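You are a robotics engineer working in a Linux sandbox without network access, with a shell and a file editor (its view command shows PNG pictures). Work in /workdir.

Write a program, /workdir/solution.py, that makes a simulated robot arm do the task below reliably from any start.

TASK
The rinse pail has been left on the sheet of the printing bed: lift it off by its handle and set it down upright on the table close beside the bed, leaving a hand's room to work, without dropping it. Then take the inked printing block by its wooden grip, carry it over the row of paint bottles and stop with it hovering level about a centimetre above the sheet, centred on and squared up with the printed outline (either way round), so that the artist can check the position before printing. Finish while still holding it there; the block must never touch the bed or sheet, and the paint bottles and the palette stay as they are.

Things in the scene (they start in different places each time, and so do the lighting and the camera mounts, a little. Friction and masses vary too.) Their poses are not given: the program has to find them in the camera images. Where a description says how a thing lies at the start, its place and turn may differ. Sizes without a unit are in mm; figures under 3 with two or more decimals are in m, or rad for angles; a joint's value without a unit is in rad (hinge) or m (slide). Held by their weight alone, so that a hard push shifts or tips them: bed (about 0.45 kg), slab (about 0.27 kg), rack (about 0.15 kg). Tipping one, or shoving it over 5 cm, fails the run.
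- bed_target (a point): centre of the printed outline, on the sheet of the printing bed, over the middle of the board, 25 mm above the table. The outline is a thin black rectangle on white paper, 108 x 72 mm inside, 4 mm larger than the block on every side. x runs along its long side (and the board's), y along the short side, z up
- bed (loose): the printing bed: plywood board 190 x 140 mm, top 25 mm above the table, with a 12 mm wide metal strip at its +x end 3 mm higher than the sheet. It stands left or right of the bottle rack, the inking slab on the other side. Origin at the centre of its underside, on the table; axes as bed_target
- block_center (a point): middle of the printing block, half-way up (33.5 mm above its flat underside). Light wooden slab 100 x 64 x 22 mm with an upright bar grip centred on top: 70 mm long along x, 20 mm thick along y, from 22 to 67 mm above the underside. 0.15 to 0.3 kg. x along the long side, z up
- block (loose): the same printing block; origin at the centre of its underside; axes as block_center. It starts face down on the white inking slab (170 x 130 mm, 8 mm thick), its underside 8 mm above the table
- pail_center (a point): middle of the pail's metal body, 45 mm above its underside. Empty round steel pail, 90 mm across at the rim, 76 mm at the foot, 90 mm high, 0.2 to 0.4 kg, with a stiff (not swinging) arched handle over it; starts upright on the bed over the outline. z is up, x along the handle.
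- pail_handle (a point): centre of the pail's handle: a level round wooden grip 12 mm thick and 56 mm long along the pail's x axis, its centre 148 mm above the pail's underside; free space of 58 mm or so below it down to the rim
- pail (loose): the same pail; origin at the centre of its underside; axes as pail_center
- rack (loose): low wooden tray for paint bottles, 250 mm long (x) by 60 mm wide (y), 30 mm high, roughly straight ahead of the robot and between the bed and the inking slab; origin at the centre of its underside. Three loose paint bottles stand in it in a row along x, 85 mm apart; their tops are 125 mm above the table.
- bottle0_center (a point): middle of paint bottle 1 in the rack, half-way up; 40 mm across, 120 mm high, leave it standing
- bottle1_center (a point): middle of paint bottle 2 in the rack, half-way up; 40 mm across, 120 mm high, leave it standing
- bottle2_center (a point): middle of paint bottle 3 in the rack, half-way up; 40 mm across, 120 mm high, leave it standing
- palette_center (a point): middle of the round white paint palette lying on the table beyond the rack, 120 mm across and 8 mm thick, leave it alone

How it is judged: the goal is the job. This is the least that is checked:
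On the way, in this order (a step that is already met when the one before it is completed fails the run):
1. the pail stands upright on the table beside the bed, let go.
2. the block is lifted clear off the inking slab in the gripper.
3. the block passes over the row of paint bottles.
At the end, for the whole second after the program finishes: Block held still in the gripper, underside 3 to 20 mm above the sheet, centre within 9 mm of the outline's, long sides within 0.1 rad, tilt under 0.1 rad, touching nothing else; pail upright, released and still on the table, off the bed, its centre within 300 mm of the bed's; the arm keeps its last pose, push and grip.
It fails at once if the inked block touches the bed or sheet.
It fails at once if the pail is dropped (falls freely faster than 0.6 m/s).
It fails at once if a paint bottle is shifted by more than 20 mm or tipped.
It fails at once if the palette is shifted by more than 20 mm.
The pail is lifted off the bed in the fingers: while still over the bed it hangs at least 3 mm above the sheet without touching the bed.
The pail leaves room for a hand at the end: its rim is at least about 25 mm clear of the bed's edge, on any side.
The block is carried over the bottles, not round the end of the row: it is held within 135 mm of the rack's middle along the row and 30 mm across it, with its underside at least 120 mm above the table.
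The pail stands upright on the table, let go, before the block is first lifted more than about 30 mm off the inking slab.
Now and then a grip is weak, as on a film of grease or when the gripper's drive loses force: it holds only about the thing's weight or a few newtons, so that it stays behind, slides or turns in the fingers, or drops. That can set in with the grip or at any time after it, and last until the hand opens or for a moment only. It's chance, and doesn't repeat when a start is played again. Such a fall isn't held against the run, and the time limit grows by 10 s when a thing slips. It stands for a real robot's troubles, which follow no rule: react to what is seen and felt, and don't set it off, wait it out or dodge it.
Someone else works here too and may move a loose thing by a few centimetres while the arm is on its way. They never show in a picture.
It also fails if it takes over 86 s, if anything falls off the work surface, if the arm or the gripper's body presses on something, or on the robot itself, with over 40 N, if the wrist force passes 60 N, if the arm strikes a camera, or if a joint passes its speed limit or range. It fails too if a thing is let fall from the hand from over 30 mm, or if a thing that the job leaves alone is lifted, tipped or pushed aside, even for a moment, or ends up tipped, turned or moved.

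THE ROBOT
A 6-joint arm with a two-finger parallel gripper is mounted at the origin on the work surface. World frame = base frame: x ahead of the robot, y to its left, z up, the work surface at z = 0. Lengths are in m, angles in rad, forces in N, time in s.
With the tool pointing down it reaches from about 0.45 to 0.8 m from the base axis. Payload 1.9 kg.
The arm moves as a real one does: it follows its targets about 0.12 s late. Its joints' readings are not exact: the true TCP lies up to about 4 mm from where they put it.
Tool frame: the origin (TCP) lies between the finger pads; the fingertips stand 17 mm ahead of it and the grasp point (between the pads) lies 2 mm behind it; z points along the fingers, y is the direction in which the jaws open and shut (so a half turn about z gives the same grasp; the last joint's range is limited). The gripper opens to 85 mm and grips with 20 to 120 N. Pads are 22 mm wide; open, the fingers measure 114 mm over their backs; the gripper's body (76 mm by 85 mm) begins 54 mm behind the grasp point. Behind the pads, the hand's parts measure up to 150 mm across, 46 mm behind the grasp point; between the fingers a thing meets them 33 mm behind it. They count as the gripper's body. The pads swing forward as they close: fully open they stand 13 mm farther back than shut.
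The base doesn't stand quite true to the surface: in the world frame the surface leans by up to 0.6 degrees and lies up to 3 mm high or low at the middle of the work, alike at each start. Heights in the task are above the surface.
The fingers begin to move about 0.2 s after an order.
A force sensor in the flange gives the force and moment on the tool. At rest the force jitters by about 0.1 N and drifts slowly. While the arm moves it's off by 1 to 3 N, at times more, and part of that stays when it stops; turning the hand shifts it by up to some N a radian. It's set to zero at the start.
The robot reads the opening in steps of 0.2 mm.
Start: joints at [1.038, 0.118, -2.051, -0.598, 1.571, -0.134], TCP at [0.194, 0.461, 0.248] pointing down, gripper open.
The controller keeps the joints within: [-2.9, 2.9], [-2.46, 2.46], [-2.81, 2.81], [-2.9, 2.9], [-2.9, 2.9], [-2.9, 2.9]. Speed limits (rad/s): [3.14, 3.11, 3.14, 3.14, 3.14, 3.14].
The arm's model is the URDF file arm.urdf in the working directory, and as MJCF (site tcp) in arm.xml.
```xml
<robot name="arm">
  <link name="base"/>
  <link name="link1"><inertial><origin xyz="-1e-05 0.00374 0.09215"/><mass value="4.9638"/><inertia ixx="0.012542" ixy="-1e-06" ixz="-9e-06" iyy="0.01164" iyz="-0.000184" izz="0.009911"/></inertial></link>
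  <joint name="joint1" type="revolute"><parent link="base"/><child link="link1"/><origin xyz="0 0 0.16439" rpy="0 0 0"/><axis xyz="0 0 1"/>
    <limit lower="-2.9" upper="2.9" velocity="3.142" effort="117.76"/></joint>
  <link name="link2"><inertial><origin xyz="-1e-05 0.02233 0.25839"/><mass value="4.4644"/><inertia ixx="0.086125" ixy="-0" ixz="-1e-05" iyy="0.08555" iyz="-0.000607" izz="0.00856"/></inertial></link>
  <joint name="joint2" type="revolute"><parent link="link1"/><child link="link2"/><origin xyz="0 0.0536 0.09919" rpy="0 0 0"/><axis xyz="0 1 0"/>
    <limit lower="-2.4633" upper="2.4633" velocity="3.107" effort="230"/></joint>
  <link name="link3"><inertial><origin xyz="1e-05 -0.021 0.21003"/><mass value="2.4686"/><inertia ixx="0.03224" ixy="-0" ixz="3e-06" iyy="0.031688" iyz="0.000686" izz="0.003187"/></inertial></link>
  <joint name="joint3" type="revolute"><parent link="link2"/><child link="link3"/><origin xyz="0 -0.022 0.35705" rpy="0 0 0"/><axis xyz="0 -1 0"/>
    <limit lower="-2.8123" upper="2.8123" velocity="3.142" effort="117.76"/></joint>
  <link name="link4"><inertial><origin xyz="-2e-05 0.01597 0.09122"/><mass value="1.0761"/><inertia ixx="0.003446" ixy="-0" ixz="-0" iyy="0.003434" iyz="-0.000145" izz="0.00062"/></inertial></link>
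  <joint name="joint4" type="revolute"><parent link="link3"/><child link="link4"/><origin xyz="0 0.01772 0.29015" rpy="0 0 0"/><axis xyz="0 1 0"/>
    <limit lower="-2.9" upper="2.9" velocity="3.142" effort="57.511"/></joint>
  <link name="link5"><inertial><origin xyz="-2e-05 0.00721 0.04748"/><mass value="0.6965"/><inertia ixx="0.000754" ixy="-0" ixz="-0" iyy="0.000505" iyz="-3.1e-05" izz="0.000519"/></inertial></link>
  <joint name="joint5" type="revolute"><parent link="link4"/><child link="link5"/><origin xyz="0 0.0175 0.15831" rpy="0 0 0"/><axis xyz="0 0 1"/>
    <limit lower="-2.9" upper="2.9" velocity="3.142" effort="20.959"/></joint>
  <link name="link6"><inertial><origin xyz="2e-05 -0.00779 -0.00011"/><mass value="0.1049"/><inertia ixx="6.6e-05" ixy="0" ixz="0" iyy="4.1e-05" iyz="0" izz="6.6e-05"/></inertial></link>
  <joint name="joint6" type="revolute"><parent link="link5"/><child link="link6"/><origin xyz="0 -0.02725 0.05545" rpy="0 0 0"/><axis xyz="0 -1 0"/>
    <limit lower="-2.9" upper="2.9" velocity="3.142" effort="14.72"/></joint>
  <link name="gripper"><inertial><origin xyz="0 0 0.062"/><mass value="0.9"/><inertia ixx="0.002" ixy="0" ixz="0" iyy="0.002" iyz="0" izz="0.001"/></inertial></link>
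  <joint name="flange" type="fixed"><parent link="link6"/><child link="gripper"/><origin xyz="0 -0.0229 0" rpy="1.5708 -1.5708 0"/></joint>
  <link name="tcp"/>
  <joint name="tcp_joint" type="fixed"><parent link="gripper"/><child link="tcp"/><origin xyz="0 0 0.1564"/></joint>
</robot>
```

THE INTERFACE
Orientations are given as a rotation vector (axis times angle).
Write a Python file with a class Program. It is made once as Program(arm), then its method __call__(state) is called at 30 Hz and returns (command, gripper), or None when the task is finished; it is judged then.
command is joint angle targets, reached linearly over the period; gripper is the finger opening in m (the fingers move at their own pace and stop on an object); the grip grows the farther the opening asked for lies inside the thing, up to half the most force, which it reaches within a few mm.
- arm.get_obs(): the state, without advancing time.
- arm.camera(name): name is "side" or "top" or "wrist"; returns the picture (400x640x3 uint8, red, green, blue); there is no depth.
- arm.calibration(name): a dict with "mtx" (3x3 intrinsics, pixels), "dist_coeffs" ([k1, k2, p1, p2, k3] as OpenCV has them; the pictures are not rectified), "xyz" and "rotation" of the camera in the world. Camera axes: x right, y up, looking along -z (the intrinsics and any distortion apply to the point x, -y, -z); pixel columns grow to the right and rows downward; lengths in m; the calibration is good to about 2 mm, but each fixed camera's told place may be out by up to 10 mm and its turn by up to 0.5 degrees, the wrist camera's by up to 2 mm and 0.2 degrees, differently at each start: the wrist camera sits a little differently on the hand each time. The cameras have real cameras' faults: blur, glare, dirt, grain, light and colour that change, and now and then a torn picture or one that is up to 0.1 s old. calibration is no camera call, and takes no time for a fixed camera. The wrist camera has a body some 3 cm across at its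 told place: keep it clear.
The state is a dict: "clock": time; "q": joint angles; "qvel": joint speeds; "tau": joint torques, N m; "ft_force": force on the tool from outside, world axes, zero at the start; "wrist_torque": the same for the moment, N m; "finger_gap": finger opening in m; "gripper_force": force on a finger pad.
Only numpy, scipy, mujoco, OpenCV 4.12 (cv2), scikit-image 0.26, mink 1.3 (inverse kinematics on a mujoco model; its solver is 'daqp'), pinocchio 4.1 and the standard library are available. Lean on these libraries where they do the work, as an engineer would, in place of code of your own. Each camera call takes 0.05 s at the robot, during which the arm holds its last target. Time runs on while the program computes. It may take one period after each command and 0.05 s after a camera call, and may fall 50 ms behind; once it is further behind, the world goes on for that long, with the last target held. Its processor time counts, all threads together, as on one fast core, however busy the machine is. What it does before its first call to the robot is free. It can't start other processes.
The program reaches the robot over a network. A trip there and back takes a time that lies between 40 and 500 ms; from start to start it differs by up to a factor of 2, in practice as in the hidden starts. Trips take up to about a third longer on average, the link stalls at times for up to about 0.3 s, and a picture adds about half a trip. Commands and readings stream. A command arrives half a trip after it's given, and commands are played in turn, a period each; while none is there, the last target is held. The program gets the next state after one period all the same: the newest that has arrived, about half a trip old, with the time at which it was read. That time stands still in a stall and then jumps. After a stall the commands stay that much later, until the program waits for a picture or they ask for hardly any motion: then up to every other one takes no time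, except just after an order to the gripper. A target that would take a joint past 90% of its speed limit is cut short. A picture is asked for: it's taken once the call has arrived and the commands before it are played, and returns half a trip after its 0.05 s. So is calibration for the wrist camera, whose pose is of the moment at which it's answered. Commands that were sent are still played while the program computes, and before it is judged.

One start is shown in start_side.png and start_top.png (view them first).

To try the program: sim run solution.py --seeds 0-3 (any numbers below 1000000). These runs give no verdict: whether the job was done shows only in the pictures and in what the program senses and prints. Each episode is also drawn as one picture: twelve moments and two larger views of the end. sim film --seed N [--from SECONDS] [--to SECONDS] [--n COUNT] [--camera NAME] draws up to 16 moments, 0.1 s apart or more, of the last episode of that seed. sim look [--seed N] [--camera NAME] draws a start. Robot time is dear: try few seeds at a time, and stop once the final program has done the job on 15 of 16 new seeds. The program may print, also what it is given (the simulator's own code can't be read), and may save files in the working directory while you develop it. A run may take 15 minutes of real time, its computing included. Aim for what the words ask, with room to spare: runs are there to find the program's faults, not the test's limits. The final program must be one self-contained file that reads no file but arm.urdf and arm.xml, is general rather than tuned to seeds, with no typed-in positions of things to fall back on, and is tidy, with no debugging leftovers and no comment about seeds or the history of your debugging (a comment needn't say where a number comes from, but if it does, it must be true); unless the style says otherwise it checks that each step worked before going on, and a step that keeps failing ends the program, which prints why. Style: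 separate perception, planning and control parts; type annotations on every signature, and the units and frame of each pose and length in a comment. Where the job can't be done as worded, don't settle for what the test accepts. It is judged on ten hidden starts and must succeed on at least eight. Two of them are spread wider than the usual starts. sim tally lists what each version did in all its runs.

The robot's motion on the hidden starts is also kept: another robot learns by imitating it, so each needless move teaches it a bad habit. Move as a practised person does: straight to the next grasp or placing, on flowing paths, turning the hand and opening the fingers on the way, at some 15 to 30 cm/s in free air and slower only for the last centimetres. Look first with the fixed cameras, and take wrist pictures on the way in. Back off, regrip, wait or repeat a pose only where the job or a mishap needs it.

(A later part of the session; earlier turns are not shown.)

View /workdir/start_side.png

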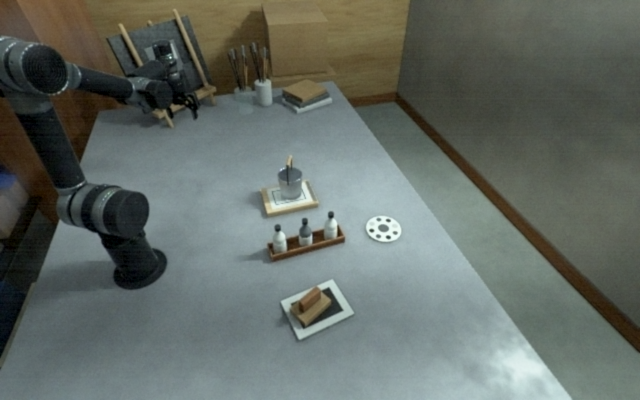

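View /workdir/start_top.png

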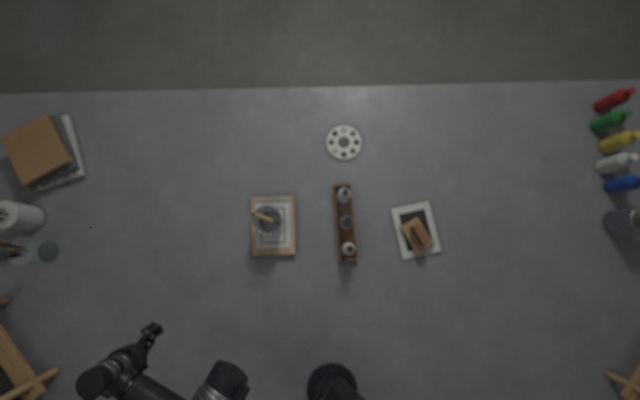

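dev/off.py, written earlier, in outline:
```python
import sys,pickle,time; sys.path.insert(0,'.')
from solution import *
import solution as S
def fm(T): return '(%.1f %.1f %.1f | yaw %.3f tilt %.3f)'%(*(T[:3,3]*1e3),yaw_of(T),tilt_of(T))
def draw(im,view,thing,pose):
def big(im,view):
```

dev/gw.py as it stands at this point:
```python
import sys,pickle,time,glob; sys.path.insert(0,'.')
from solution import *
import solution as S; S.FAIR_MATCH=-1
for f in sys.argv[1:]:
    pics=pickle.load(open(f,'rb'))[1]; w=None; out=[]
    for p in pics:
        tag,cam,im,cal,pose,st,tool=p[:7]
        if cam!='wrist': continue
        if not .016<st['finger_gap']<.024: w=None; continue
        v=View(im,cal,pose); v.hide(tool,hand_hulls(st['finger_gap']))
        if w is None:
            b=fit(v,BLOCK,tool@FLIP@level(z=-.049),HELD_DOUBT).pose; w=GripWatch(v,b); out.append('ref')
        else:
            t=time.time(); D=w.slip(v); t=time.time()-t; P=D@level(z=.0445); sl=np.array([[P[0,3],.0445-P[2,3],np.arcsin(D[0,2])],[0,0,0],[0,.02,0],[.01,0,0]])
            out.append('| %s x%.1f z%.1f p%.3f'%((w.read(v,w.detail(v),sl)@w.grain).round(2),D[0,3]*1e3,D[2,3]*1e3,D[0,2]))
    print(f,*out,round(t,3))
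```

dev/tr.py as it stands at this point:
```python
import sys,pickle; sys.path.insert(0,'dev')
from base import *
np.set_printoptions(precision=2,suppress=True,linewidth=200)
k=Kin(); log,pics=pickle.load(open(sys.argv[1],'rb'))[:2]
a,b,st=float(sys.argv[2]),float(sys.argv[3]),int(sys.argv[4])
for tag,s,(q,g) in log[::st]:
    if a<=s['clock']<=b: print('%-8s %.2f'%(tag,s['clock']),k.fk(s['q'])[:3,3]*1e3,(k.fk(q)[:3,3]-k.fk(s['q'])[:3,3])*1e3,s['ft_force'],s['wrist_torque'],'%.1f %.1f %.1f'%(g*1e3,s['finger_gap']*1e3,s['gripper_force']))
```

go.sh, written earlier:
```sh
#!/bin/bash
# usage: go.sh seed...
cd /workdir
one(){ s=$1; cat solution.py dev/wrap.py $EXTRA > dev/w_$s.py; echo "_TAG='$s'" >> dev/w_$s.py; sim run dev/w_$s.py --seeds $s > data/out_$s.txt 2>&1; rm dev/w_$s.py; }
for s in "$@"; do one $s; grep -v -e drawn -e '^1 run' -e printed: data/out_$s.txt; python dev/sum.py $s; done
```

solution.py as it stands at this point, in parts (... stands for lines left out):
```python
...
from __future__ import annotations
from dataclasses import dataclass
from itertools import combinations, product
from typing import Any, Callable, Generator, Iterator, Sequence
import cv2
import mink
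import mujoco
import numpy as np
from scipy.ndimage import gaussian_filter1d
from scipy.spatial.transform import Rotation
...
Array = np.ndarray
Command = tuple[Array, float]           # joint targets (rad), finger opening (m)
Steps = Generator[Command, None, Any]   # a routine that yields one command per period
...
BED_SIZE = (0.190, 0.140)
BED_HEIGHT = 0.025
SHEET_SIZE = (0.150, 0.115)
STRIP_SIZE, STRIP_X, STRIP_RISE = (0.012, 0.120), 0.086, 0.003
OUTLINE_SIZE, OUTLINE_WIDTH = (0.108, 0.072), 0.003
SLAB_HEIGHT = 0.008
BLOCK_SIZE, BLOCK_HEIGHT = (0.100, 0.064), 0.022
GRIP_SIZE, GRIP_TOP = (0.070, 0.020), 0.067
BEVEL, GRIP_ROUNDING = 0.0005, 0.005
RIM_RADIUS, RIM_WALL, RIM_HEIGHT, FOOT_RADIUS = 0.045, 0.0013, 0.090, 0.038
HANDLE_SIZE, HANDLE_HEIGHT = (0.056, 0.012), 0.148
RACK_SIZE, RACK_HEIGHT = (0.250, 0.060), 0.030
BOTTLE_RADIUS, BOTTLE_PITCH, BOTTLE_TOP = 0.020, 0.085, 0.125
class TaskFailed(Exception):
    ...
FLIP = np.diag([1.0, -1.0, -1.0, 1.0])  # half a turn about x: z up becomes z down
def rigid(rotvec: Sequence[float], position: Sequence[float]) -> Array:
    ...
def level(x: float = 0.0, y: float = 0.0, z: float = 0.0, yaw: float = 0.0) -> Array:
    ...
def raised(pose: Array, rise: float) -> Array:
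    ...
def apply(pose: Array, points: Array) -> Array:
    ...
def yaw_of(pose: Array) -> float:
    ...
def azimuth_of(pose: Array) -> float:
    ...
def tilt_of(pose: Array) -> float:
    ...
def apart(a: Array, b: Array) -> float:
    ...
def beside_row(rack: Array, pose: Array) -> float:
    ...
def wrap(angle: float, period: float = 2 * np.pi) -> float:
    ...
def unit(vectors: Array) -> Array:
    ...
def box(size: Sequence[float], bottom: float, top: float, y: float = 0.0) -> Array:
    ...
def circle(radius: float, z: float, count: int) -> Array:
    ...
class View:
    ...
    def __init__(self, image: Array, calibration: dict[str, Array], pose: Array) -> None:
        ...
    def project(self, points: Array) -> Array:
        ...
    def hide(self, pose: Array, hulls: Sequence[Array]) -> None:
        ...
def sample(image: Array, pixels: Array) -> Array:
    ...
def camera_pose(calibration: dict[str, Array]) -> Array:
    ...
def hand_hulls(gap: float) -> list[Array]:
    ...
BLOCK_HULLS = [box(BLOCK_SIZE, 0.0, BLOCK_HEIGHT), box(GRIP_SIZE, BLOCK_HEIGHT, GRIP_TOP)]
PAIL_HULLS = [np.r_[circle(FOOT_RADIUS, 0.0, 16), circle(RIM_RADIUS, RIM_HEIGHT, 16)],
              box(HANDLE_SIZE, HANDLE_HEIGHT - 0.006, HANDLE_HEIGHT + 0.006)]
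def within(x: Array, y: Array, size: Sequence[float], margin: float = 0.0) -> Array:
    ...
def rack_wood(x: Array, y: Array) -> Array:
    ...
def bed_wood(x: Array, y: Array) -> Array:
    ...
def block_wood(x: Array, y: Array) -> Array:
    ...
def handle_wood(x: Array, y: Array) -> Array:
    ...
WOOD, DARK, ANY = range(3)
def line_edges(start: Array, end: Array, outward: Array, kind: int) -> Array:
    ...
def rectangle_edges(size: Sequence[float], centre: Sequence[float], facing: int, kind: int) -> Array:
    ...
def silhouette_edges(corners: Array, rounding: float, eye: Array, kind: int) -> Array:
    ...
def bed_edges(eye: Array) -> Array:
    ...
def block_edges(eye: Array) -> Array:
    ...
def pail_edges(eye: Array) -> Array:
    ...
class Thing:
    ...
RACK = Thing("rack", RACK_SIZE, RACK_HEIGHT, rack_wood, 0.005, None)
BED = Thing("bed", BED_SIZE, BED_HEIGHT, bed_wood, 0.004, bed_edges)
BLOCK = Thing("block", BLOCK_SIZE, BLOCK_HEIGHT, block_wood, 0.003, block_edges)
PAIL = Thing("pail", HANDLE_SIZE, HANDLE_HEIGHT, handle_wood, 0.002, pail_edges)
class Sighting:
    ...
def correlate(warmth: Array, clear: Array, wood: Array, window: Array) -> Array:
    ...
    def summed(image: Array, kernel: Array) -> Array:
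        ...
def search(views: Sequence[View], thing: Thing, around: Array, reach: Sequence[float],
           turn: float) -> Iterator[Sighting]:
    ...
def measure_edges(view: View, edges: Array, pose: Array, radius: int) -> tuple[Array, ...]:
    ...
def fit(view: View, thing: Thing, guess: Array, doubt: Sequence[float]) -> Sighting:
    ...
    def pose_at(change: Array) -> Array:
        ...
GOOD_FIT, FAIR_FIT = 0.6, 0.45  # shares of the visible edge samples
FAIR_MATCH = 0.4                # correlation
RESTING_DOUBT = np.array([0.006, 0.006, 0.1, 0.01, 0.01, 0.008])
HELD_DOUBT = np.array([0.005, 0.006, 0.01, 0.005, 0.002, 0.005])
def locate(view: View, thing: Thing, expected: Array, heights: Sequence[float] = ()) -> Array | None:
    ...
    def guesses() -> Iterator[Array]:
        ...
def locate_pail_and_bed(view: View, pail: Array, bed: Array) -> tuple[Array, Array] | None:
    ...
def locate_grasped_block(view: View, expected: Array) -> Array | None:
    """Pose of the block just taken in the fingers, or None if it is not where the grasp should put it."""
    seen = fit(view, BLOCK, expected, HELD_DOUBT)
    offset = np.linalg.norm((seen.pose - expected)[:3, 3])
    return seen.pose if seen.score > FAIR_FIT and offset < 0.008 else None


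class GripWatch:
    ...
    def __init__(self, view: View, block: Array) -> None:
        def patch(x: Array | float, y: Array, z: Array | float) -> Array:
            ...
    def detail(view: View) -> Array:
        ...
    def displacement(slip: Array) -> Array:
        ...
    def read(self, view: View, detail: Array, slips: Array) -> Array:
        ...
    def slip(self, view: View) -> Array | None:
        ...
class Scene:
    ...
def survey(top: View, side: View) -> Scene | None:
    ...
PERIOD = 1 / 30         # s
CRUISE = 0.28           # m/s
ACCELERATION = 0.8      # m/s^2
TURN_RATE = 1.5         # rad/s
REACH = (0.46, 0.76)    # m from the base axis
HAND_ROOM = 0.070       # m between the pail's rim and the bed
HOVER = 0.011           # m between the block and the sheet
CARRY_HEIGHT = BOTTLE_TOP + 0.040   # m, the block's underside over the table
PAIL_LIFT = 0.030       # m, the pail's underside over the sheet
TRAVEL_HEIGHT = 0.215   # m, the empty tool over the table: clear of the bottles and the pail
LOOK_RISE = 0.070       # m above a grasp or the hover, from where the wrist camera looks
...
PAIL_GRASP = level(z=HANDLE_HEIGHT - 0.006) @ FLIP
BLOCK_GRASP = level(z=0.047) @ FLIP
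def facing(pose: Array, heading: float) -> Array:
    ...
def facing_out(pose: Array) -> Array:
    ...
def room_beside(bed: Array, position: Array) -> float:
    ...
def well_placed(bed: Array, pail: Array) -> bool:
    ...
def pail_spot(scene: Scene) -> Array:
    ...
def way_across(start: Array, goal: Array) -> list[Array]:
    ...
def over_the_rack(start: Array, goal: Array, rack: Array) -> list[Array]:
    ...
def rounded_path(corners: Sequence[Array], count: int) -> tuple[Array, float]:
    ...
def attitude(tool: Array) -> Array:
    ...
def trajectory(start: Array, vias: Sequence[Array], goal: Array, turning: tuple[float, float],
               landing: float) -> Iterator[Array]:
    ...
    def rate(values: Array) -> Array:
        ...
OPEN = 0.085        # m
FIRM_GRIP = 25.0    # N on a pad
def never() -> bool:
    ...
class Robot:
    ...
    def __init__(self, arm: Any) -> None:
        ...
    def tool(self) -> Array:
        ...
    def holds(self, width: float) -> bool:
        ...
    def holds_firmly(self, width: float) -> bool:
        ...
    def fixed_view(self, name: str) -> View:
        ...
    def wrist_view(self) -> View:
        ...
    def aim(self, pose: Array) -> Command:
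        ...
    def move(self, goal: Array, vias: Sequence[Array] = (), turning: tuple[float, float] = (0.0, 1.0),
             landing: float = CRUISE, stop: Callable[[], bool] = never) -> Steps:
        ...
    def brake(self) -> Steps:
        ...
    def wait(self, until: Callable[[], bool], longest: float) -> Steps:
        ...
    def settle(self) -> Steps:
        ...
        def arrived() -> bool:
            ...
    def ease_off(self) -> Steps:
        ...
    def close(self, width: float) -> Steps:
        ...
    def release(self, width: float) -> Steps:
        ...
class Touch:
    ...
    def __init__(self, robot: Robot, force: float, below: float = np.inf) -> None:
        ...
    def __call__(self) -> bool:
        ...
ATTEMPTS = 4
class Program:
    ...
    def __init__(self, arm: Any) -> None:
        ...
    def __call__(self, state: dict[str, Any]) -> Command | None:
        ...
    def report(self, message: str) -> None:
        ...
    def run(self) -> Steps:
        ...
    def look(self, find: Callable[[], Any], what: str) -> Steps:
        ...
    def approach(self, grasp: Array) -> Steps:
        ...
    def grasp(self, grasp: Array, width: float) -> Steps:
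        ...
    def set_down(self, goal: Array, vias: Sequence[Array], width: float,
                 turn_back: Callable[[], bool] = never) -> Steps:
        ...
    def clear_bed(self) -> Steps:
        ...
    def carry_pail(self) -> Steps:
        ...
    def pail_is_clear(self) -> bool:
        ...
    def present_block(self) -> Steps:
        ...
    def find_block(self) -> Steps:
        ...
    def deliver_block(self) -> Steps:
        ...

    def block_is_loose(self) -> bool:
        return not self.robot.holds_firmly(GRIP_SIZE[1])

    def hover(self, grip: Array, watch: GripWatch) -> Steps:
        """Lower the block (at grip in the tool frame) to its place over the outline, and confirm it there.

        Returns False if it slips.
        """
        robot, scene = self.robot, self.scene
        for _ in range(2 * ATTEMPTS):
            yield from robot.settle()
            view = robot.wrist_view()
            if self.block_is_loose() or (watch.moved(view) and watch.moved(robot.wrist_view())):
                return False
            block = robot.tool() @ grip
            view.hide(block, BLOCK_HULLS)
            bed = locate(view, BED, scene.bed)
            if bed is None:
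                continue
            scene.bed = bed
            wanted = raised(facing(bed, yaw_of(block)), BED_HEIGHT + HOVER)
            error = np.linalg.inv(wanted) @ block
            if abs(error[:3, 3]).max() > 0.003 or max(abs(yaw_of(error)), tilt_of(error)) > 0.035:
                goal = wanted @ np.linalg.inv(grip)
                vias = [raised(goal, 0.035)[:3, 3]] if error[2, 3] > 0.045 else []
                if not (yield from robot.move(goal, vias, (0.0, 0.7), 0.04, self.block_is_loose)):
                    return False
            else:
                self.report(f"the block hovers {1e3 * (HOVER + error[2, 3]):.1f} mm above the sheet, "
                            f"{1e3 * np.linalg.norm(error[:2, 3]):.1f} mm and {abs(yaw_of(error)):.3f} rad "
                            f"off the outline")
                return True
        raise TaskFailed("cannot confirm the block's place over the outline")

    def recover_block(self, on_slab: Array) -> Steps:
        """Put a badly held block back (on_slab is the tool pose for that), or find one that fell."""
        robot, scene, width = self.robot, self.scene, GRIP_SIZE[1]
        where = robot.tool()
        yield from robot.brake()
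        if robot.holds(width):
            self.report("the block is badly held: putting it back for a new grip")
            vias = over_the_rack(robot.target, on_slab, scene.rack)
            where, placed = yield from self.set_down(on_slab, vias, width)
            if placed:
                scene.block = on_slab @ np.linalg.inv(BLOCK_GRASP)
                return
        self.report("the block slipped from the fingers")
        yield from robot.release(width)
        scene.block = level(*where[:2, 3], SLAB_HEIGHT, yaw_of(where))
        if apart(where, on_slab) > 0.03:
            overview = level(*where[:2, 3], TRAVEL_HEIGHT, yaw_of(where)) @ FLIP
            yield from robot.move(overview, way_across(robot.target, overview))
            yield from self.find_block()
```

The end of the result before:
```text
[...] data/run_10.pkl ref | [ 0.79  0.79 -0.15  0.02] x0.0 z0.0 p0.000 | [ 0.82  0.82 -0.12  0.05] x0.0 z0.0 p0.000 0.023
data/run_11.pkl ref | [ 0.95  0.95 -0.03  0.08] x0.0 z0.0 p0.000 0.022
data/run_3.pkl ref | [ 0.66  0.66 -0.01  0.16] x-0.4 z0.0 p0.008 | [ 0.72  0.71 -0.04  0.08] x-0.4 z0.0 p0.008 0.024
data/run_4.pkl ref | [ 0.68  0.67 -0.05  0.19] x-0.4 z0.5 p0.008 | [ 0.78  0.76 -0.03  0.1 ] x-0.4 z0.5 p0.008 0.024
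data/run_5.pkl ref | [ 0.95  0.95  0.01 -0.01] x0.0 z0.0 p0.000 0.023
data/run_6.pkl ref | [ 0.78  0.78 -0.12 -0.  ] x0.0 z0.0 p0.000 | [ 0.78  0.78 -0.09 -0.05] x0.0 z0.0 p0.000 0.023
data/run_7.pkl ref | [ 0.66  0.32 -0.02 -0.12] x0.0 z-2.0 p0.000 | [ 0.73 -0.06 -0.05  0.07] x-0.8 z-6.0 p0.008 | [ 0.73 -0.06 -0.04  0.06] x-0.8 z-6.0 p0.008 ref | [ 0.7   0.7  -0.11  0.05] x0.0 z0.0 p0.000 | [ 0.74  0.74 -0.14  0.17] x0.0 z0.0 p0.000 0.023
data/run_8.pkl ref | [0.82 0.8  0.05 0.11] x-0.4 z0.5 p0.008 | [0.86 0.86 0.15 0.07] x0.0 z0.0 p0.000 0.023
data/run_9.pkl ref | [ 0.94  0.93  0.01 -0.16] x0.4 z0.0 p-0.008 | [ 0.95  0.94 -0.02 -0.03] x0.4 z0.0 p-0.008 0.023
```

```bash
cd /workdir; python - <<'E'
exec(open('dev/ed.py').read())
rep('''    offset = np.linalg.norm((seen.pose - expected)[:3, 3])
    return seen.pose if seen.score > FAIR_FIT and offset < 0.008 else None
''','''    rise = seen.pose[2, 3] - expected[2, 3]
    if seen.score < FAIR_FIT or max(apart(seen.pose, expected), abs(rise)) > 0.010:
        return None
    return raised(seen.pose, -rise / 2)  # this picture and the one before the grasp tell height equally well
''')
between('''        Returns False if it slips.''','''    def recover_block''','''        A small slip that has stopped is made up for. Returns False if it slips far or goes on slipping.
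        """
        robot, scene = self.robot, self.scene
        slip, slips_seen = np.eye(4), 0
        for _ in range(2 * ATTEMPTS):
            yield from robot.settle()
            view = robot.wrist_view()
            before, slip = slip, watch.slip(view)
            if slip is None:  # rule out a spoilt picture
                view = robot.wrist_view()
                slip = watch.slip(view)
            if slip is None or self.block_is_loose():
                return False
            moved = np.linalg.norm((slip - before)[:3, 3]) > 0.0018
            if moved:
                self.report(f"the block has slid {-1e3 * slip[2, 3]:.0f} mm in the fingers")
                slips_seen += 1
                if slips_seen > 2:
                    return False
            block = robot.tool() @ grip @ slip
            view.hide(block, BLOCK_HULLS)
            bed = locate(view, BED, scene.bed)
            if bed is None:
                continue
            scene.bed = bed
            wanted = raised(facing(bed, yaw_of(block)), BED_HEIGHT + HOVER)
            error = np.linalg.inv(wanted) @ block
            if moved and error[2, 3] > -0.003:  # see whether it has stopped before going nearer the sheet
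                yield from robot.wait(self.block_is_loose, 0.2)
            elif abs(error[:3, 3]).max() > 0.003 or max(abs(yaw_of(error)), tilt_of(error)) > 0.035:
                goal = wanted @ np.linalg.inv(grip @ slip)
                vias = [raised(goal, 0.035)[:3, 3]] if error[2, 3] > 0.045 else []
                if not (yield from robot.move(goal, vias, (0.0, 0.7), 0.04, self.block_is_loose)):
                    return False
            else:
                self.report(f"the block hovers {1e3 * (HOVER + error[2, 3]):.1f} mm above the sheet, "
                            f"{1e3 * np.linalg.norm(error[:2, 3]):.1f} mm and {abs(yaw_of(error)):.3f} rad "
                            f"off the outline")
                return True
        raise TaskFailed("cannot confirm the block's place over the outline")

''')
save()
E
dev/go.sh 12 13 14 15 16 17 18 19
```

```text
seed 12: ran (20.3 s, 0.64 s of it while the program computed)
  peaks (forces smoothed over 0.04 s; joint_speed as a share of its limit): {'wrist_N': 9.84, 'joint_speed': 0.28}
     12.2 s  the pail stands 72 mm from the bed
     18.9 s  the block hovers 12.8 mm above the sheet, 0.7 mm and 0.001 rad off the outline
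    FITS 2:pail 0.76 (2 -7 z21.5) 2:bed 0.84 (4 -11 z-2.8) 4:block 0.83 (1 -10 z4.5) 5:held 0.70 [0.1 -0.9 0.1 p0.00] 6:bed 0.99 (4 -13 z-2.5) 7:bed 1.00 (4 -13 z-4.4)
seed 13: ran (20.24 s, 0.62 s of it while the program computed)
  peaks (forces smoothed over 0.04 s; joint_speed as a share of its limit): {'wrist_N': 7.55, 'joint_speed': 0.28}
     12.0 s  the pail stands 78 mm from the bed
     18.8 s  the block hovers 11.2 mm above the sheet, 0.4 mm and 0.001 rad off the outline
    FITS 2:pail 0.81 (-17 -8 z19.5) 2:bed 0.92 (-17 -12 z-3.5) 4:block 0.84 (-13 -12 z7.0) 5:held 0.82 [0.5 -1.8 -0.8 p0.00] 6:bed 0.95 (-15 -12 z-3.6) 7:bed 1.00 (-15 -12 z-3.8)
seed 14: ran (19.23 s, 0.63 s of it while the program computed)
  peaks (forces smoothed over 0.04 s; joint_speed as a share of its limit): {'wrist_N': 11.18, 'joint_speed': 0.26}
     11.2 s  the pail stands 73 mm from the bed
     17.8 s  the block hovers 11.5 mm above the sheet, 0.3 mm and 0.001 rad off the outline
    FITS 2:pail 0.79 (0 -9 z23.1) 2:bed 0.86 (2 -9 z-1.9) 4:block 0.73 (1 -6 z5.1) 5:held 0.73 [-0.6 -1.5 -0.1 p-0.00] 6:bed 0.84 (3 -9 z-3.3) 7:bed 0.95 (3 -9 z-3.8)
seed 15: ran (18.02 s, 0.63 s of it while the program computed)
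  peaks (forces smoothed over 0.04 s; joint_speed as a share of its limit): {'wrist_N': 10.67, 'joint_speed': 0.27}
     10.3 s  the pail stands 73 mm from the bed
     16.6 s  the block hovers 10.5 mm above the sheet, 1.5 mm and 0.001 rad off the outline
    FITS 2:pail 0.88 (-5 -5 z12.2) 2:bed 0.70 (-1 -3 z-4.5) 4:block 0.67 (0 -5 z14.3) 5:held 0.71 [-0.3 0.9 -5.1 p0.00] 6:bed 0.86 (1 -3 z-4.6) 7:bed 0.99 (1 -4 z-4.2)
seed 16: ran (20.65 s, 0.62 s of it while the program computed)
  peaks (forces smoothed over 0.04 s; joint_speed as a share of its limit): {'wrist_N': 12.35, 'joint_speed': 0.3}
     12.4 s  the pail stands 76 mm from the bed
     19.2 s  the block hovers 10.8 mm above the sheet, 1.0 mm and 0.001 rad off the outline
    FITS 2:pail 0.81 (6 7 z14.1) 2:bed 0.86 (5 4 z-2.9) 4:block 0.86 (6 6 z4.3) 5:held 0.81 [1.1 -0.9 -0.4 p0.00] 6:bed 0.98 (5 4 z-3.4) 7:bed 0.96 (6 4 z-3.3)
seed 17: ran (17.85 s, 0.63 s of it while the program computed)
  peaks (forces smoothed over 0.04 s; joint_speed as a share of its limit): {'wrist_N': 7.96, 'joint_speed': 0.33}
     10.1 s  the pail stands 72 mm from the bed
     16.4 s  the block hovers 12.6 mm above the sheet, 1.4 mm and 0.004 rad off the outline
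    FITS 2:pail 0.82 (10 -3 z22.2) 2:bed 0.78 (9 -5 z-3.1) 4:block 0.85 (10 -14 z3.5) 5:held 0.79 [0.4 -1.6 -1.3 p-0.00] 6:bed 0.78 (10 -8 z-1.5) 7:bed 0.86 (11 -8 z-3.7)
seed 18: ran (29.02 s, 1.12 s of it while the program computed)
  peaks (forces smoothed over 0.04 s; joint_speed as a share of its limit): {'wrist_N': 8.62, 'joint_speed': 0.42}
      8.2 s  no firm hold on the pail's handle
     16.6 s  the pail stands 75 mm from the bed
     18.8 s  the block is badly held: putting it back for a new grip
     27.2 s  the block has slid -1 mm in the fingers
     27.6 s  the block hovers 13.8 mm above the sheet, 0.6 mm and 0.000 rad off the outline
    FITS 2:pail 0.28 (-57 -4 z22.2) 2:pail 0.26 (9 -66 z1.1) 2:pail 0.47 (-61 6 z0.3) 2:pail 0.42 (-68 -24 z-0.2) 2:pail 0.00 (-85 92 z25.0) 2:pail 0.28 (-57 -4 z22.2) 2:pail 0.29 (4 -65 z19.9) 2:bed 0.50 (-1 -9 z-1.8) 2:bed 0.50 (-1 -9 z-1.8) 2:bed 0.35 (22 -15 z-1.1) 2:bed 0.30 (41 -19 z-0.7) 3:pail 0.44 (-74 -9 z18.8) 3:pail 0.68 (-3 -6 z20.3) 3:bed 0.80 (-1 -8 z-3.0) 5:block 0.81 (-11 -6 z2.1) 6:held 0.79 [0.5 -1.7 1.1 p0.00] 7:block 0.79 (-11 -8 z2.1) 8:held 0.77 [0.1 -1.6 0.9 p0.00] 9:bed 0.87 (1 -11 z-2.6) 10:bed 0.83 (1 -11 z-3.5) 11:bed 0.86 (1 -11 z-3.5)
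    weak force at [6.7, 6.7333, 6.7667] .. [19.7667, 19.8, 22.7333] 43
seed 19: ran (19.57 s, 0.62 s of it while the program computed)
  peaks (forces smoothed over 0.04 s; joint_speed as a share of its limit): {'wrist_N': 13.9, 'joint_speed': 0.22}
     11.4 s  the pail stands 72 mm from the bed
     18.2 s  the block hovers 11.1 mm above the sheet, 0.9 mm and 0.002 rad off the outline
    FITS 2:pail 0.81 (-13 -8 z19.2) 2:bed 0.83 (-10 -10 z-4.2) 4:block 0.84 (-8 -2 z3.0) 5:held 0.78 [-0.1 -0.5 -0.9 p0.00] 6:bed 0.97 (-10 -12 z-4.0) 7:bed 1.00 (-10 -11 z-4.2)
    weak force at [5.8167, 5.85, 5.8833] .. [6.9833, 7.0167, 13.4] 7
```

```bash
cd /workdir; cat > dev/ov.py <<'E'
import sys,pickle; sys.path[:0]=['.','dev']
from off import *
T=[]
for a in sys.argv[1:]:
    sd,n=a.split(':'); log,pics,fits,first=pickle.load(open(f'data/run_{sd}.pkl','rb')); p=pics[int(n)]
    v=View(p[2],p[3],p[4]); v.hide(p[6],hand_hulls(p[5]['finger_gap'])) if p[1]=='wrist' else 0; o=big(p[2],v); best={}
    for k,name,sc,P in fits:
        if k==int(n) and sc>best.get(name,(0,))[0]: best[name]=(sc,P)
    for name,(sc,P) in best.items():
        if name!='bed' or len(best)==1: draw(o,v,{'pail':PAIL,'bed':BED,'block':BLOCK}[name],P)
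    cv2.putText(o,a,(350,90),0,1,(0,0,255),2); T.append(o[60:740,340:1000])
while len(T)%3: T.append(T[0]*0)
cv2.imwrite('pics/ov.png',np.vstack([np.hstack(T[i:i+3]) for i in range(0,len(T),3)]))
E
python dev/ov.py 18:2 18:3 18:10 15:4 15:5 10:5;  python dev/gw.py data/run_18.pkl; python dev/tr.py data/run_18.pkl 6.3 8.3 4;python dev/tr.py data/run_18.pkl 18.3 20.3 3; python dev/tr.py data/run_19.pkl 5.4 8.6 2
```

View /workdir/pics/ov.png

```text
data/run_18.pkl ref ref | [ 0.73  0.71 -0.16  0.17] x-0.4 z0.5 p0.008 | [ 0.81  0.81 -0.11  0.06] x-0.4 z0.5 p0.008 | [ 0.81  0.81 -0.12  0.12] x-0.4 z0.5 p0.008 0.026
         6.30 [ 433.   -312.73  166.14] [ 0.21  0.28 -0.98] [ 6.24 -2.44  0.13] [ 0.02 -0.03 -0.18] 0.0 52.1 0.0
         6.43 [ 433.05 -312.78  165.31] [ 0.16  0.33 -0.14] [ 6.12 -2.55  0.62] [ 0.01 -0.03 -0.17] 0.0 52.1 0.0
         6.57 [ 433.16 -312.87  165.45] [ 0.06  0.42 -0.29] [ 6.25 -2.42  0.45] [ 0.01 -0.03 -0.17] 0.0 41.3 0.0
         6.70 [ 433.13 -312.85  165.43] [ 0.08  0.4  -0.27] [ 6.42 -2.33  0.68] [ 0.01 -0.03 -0.17] 0.0 21.2 0.0
         6.83 [ 432.99 -312.71  165.24] [ 0.22  0.26 -0.08] [ 6.17 -2.73  0.53] [ 0.01 -0.02 -0.17] 0.0 1.3 0.0
         6.97 [ 432.99 -312.72  165.25] [ 0.22  0.27 -0.09] [ 6.08 -2.43  0.22] [ 0.01 -0.03 -0.17] 0.0 0.0 0.0
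         7.10 [ 432.98 -312.71  165.24] [ 0.23  0.26 -0.08] [ 6.32 -2.46  0.65] [ 0.   -0.03 -0.17] 0.0 0.0 0.0
         7.23 [ 432.99 -312.72  165.25] [ 0.22  0.27 -0.09] [ 6.16 -2.33  0.41] [ 0.01 -0.03 -0.16] 0.0 0.0 0.0
         7.37 [ 432.99 -312.71  165.25] [ 0.22  0.26 -0.09] [ 6.03 -2.48  0.5 ] [ 0.01 -0.02 -0.16] 0.0 0.0 0.0
         7.50 [ 432.99 -312.71  165.24] [ 0.22  0.26 -0.08] [ 6.2  -2.48  0.67] [ 0.   -0.02 -0.17] 0.0 0.0 0.0
         7.63 [ 433.05 -312.78  165.17] [ 0.16  0.33 -0.01] [ 5.93 -2.25  0.57] [ 0.01 -0.02 -0.17] 0.0 0.0 0.0
         7.77 [ 433.05 -312.77  165.12] [0.17 0.32 0.04] [ 5.86 -2.36  0.36] [ 0.01 -0.02 -0.17] 85.0 0.0 0.0
         7.90 [ 433.04 -312.77  165.11] [0.17 0.32 0.05] [ 5.99 -2.3   0.47] [ 0.01 -0.02 -0.18] 85.0 0.0 0.0
         8.03 [ 433.04 -312.76  165.1 ] [0.17 0.31 0.06] [ 6.13 -2.41  0.48] [ 0.   -0.02 -0.17] 85.0 1.5 0.0
         8.17 [ 433.04 -312.76  165.11] [0.17 0.31 0.09] [ 6.05 -2.48  0.67] [ 0.01 -0.03 -0.17] 85.0 20.8 0.0
         8.30 [ 433.04 -312.76  165.11] [0.17 0.31 4.57] [ 5.92 -2.59  0.61] [ 0.01 -0.02 -0.17] 85.0 40.7 0.0
         18.31 [415.19 153.65  49.06] [0.31 0.02 0.09] [2.02 1.52 0.17] [ 0.    0.01 -0.08] 0.0 34.2 0.0
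         18.41 [415.31 153.59  49.18] [ 0.19  0.08 -0.03] [-3.16 -3.5  18.2 ] [-1.22  0.57 -0.07] 0.0 19.5 39.9
         18.63 [415.47 153.59  49.31] [0.03 0.08 1.27] [2.22 0.92 1.66] [-0.27 -0.09 -0.09] 0.0 19.3 58.7
         18.73 [415.44 153.6   49.3 ] [0.05 0.07 4.6 ] [ 1.95  1.37 -0.31] [-0.08 -0.   -0.09] 0.0 19.9 7.8
         18.83 [415.37 153.58  50.07] [0.13 0.08 4.62] [ 2.47  1.46 -0.62] [-0.09 -0.06 -0.09] 0.0 19.9 5.5
         18.93 [415.38 153.59  52.94] [0.12 0.08 0.63] [ 2.24  1.64 -0.62] [-0.08 -0.02 -0.11] 0.0 19.9 5.0
         19.03 [415.87 153.71  54.83] [-0.37 -0.04 -2.99] [ 1.9   2.31 -0.33] [ 0.05  0.04 -0.11] 0.0 19.9 4.6
         19.13 [415.74 153.68  54.53] [-0.24 -0.01 -4.2 ] [2.35 2.28 0.5 ] [ 0.05 -0.01 -0.1 ] 0.0 19.9 4.8
         19.23 [415.45 153.61  52.75] [ 0.05  0.06 -3.91] [2.   1.55 0.52] [-0.07 -0.02 -0.09] 0.0 19.9 5.2
         19.33 [415.29 153.56  50.67] [ 0.2   0.11 -3.34] [2.62 1.13 0.92] [-0.15 -0.05 -0.08] 0.0 19.9 5.6
         19.43 [415.12 153.52  48.78] [ 0.38  0.15 -2.94] [2.48 0.3  1.12] [-0.24 -0.08 -0.08] 0.0 19.9 6.0
         19.53 [415.01 153.5   47.12] [ 0.48  0.17 -2.78] [3.01 0.38 0.3 ] [-0.26 -0.1  -0.09] 0.0 19.9 6.0
         19.63 [414.91 153.47  45.53] [ 0.58  0.2  -2.67] [2.45 0.1  0.95] [-0.25 -0.09 -0.08] 0.0 19.9 6.0
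         19.73 [414.9  153.48  44.01] [ 0.59  0.19 -1.84] [2.56 0.53 1.  ] [-0.24 -0.07 -0.08] 0.0 19.9 6.0
         19.83 [415.17 153.54  42.69] [0.33 0.13 0.42] [1.98 1.19 0.83] [-0.13 -0.04 -0.09] 85.0 19.9 5.9
         19.93 [415.19 153.54  42.01] [0.31 0.13 1.1 ] [2.08 0.67 0.45] [-0.17 -0.02 -0.09] 85.0 19.9 5.5
         20.03 [415.18 153.54  42.  ] [0.32 0.13 1.11] [2.1  1.11 0.55] [-0.12 -0.03 -0.09] 85.0 19.9 5.5
         20.13 [415.18 153.55  42.  ] [0.32 0.11 1.11] [2.21 1.39 0.67] [ 0.    0.02 -0.08] 85.0 25.9 0.0
         20.23 [415.35 153.59  42.37] [0.14 0.08 1.67] [2.25 1.28 0.63] [ 0.01  0.   -0.09] 85.0 40.7 0.0
         5.45 [ 611.06 -138.67  163.02] [ 0.06 -0.14 -0.21] [ 0.92 -0.73  0.21] [0.   0.01 0.01] 0.0 52.1 0.0
         5.52 [ 611.11 -138.69  162.77] [ 0.01 -0.12  0.04] [ 1.05 -0.75  0.  ] [-0.    0.01  0.01] 0.0 52.1 0.0
         5.58 [ 611.24 -138.73  162.92] [-0.12 -0.08 -0.12] [ 1.07 -1.    0.07] [0.01 0.01 0.  ] 0.0 52.1 0.0
         5.65 [ 611.27 -138.75  162.95] [-0.15 -0.06 -0.15] [ 0.87 -0.8  -0.19] [-0.    0.01  0.01] 0.0 46.1 0.0
         5.72 [ 611.28 -138.76  162.97] [-0.17 -0.05 -0.16] [ 1.08 -0.96 -0.13] [0. 0. 0.] 0.0 36.3 0.0
         5.78 [ 611.3  -138.75  162.98] [-0.18 -0.06 -0.18] [ 1.09 -1.07 -0.25] [0.   0.   0.01] 0.0 26.2 0.0
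         5.85 [ 611.3  -138.76  162.98] [-0.19 -0.05 -0.17] [ 0.82 -0.81  0.08] [0.02 0.   0.01] 0.0 16.2 0.0
         5.92 [ 611.38 -138.9   163.1 ] [-0.26  0.09 -0.3 ] [ 0.83 -1.4   0.88] [-0.07  0.01  0.01] 0.0 10.2 58.4
         5.98 [ 611.33 -139.01  163.08] [-0.21  0.2   0.08] [ 1.14 -0.96  2.01] [ 0.05 -0.11  0.02] 0.0 10.2 58.4
         6.05 [ 611.32 -139.01  163.08] [-0.21  0.2   2.14] [ 1.33 -1.05  1.95] [ 0.06 -0.11  0.02] 0.0 10.2 58.4
         6.12 [ 611.32 -139.01  163.08] [-0.26  0.01  7.17] [ 1.62 -1.05  1.75] [ 0.05 -0.11  0.03] 0.0 10.2 58.4
         6.18 [ 611.32 -139.01  163.08] [-0.84 -2.24 13.75] [ 1.32 -0.91  1.78] [ 0.06 -0.1   0.02] 0.0 10.2 58.4
         6.25 [ 611.2  -138.99  163.11] [-2.54 -9.2  19.44] [ 2.12 -1.56  0.23] [-0.06 -0.2   0.02] 0.0 10.0 58.4
         6.32 [ 609.41 -138.47  163.67] [ -3.82 -21.42  23.16] [ 1.16 -0.99 -4.2 ] [ 0.06 -0.07  0.01] 0.0 10.0 58.3
         6.38 [ 607.79 -139.41  167.73] [ -6.26 -35.98  22.06] [ 0.65 -0.2  -5.13] [0.14 0.11 0.01] 0.0 10.0 58.3
         6.45 [ 607.63 -144.4   175.73] [-10.72 -48.6   15.86] [ 1.59  0.92 -3.72] [ 0.17 -0.06  0.  ] 0.0 10.0 58.3
         6.52 [ 606.62 -154.19  183.52] [-14.43 -56.85   8.95] [ 0.88  1.42 -2.35] [ 0.15 -0.08  0.01] 0.0 10.0 58.4
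         6.58 [ 603.62 -168.1   188.56] [-16.17 -60.99   4.14] [ 0.7  1.  -1.9] [ 0.1  -0.05  0.  ] 0.0 10.0 58.4
         6.65 [ 599.25 -184.71  191.1 ] [-16.53 -62.42   1.07] [ 1.94  0.17 -3.05] [ 0.05 -0.01 -0.  ] 0.0 10.0 58.4
         6.72 [ 594.33 -202.57  192.39] [-16.32 -62.51  -1.96] [ 1.47  0.39 -4.14] [ 0.01  0.02 -0.  ] 0.0 10.0 58.4
         6.78 [ 589.51 -220.81  194.34] [-16.03 -61.56  -7.38] [ 1.83 -0.12 -2.6 ] [ 0.    0.04 -0.  ] 0.0 10.0 58.4
         6.85 [ 585.   -239.16  195.77] [-15.37 -57.9  -14.09] [ 1.01 -0.04 -3.03] [ 0.   -0.    0.01] 0.0 10.0 58.4
         6.92 [ 580.41 -257.32  195.26] [-13.55 -50.35 -20.14] [ 0.89 -0.16 -2.  ] [-0.01  0.    0.01] 0.0 10.0 58.3
         6.98 [ 575.43 -274.71  192.34] [-10.31 -39.59 -24.21] [ 2.18 -0.98 -1.73] [-0.05 -0.01  0.  ] 0.0 11.2 23.3
         7.05 [ 570.48 -290.18  187.07] [ -6.31 -27.71 -25.47] [ 1.91 -1.09 -5.44] [-0.1   0.02  0.  ] 0.0 10.0 62.0
         7.12 [ 567.05 -302.9   180.9 ] [ -3.3  -16.61 -24.83] [ 0.09 -1.25 -1.94] [-0.13  0.08  0.  ] 0.0 10.0 58.3
         7.18 [ 565.01 -311.7   173.63] [ -1.41  -8.38 -21.97] [ 0.31 -1.35 -2.81] [-0.12  0.03  0.01] 0.0 10.0 58.4
         7.25 [ 564.23 -316.92  166.41] [ -0.66  -3.29 -18.16] [ 0.43 -1.64 -4.09] [-0.07  0.07  0.01] 0.0 10.0 58.4
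         7.32 [ 564.61 -319.74  160.7 ] [ -1.05  -0.47 -15.07] [ 0.92 -1.38 -3.53] [-0.06 -0.01  0.02] 0.0 10.0 58.4
         7.38 [ 564.72 -320.54  155.57] [ -1.15   0.32 -11.94] [ 0.99 -0.83 -2.55] [-0.02 -0.    0.  ] 0.0 10.0 58.4
         7.45 [ 564.39 -320.3   150.99] [-0.82  0.09 -8.9 ] [ 0.83 -1.02 -3.2 ] [0.01 0.01 0.01] 0.0 10.0 58.4
         7.52 [ 564.09 -320.1   147.55] [-0.53 -0.12 -6.69] [ 0.66 -0.98 -2.62] [0.02 0.02 0.01] 0.0 10.0 58.4
         7.58 [ 564.   -320.04  145.16] [-0.44 -0.18 -5.37] [ 0.97 -1.   -3.27] [0.01 0.02 0.02] 0.0 10.0 58.4
         7.65 [ 564.   -320.03  143.41] [-0.44 -0.18 -4.63] [ 1.25 -1.21 -2.75] [0.01 0.01 0.01] 0.0 10.0 58.4
         7.72 [ 564.41 -320.32  142.74] [-0.84  0.11 -4.97] [ 0.73 -1.23  1.31] [-0.03  0.1   0.02] 0.0 10.0 58.7
         7.78 [ 564.87 -320.7   142.56] [-1.31  0.48 -0.  ] [-0.56 -2.16  5.79] [-0.15  0.25  0.03] 0.0 10.0 59.3
         7.85 [ 565.18 -321.08  142.34] [-1.61  0.87  0.22] [-2.24 -0.75 11.25] [0.17 0.56 0.03] 85.0 10.0 59.9
         7.92 [ 565.59 -321.37  142.31] [-2.02  1.16  0.25] [-2.49  0.78 14.74] [0.46 0.52 0.02] 85.0 10.0 60.2
         7.98 [ 565.55 -321.34  142.34] [-1.98  1.13  0.22] [ 1.29 -1.33  8.23] [ 0.03 -0.08  0.02] 85.0 10.0 59.6
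         8.05 [ 565.16 -321.09  142.41] [-1.6   0.88  0.15] [ 2.19 -1.87  7.48] [-0.14 -0.28  0.01] 85.0 10.0 59.5
         8.12 [ 564.87 -320.86  142.28] [-1.31  0.64  0.28] [ 1.71 -1.14  3.91] [-0.09 -0.2   0.01] 85.0 11.3 6.1
         8.18 [ 564.28 -320.44  141.49] [-0.71  0.23  1.2 ] [ 0.62 -0.77  0.07] [ 0.01 -0.    0.01] 85.0 20.8 0.0
         8.25 [ 563.97 -320.22  141.09] [-0.4   0.01  3.04] [ 0.74 -0.95 -0.2 ] [0.01 0.01 0.01] 85.0 30.7 0.0
         8.32 [ 563.77 -320.09  140.87] [-0.21 -0.12  6.75] [ 0.51 -1.07 -0.1 ] [0.01 0.01 0.01] 85.0 40.7 0.0
         8.38 [ 563.63 -319.98  141.11] [-0.06 -0.22 13.21] [ 0.95 -0.87 -0.28] [-0.   -0.    0.01] 85.0 50.6 0.0
         8.45 [ 563.27 -319.72  141.91] [ 0.36  0.1  22.17] [ 1.2  -1.02 -0.44] [ 0.   -0.02  0.01] 85.0 60.4 0.0
         8.52 [ 562.44 -319.13  143.66] [ 1.61  3.32 30.2 ] [ 1.36 -0.99 -1.61] [0.01 0.   0.01] 85.0 69.9 0.0
         8.58 [ 561.88 -318.73  148.24] [ 3.19 12.18 33.85] [ 0.96 -1.14 -1.4 ] [0.01 0.01 0.01] 85.0 78.9 0.0
```

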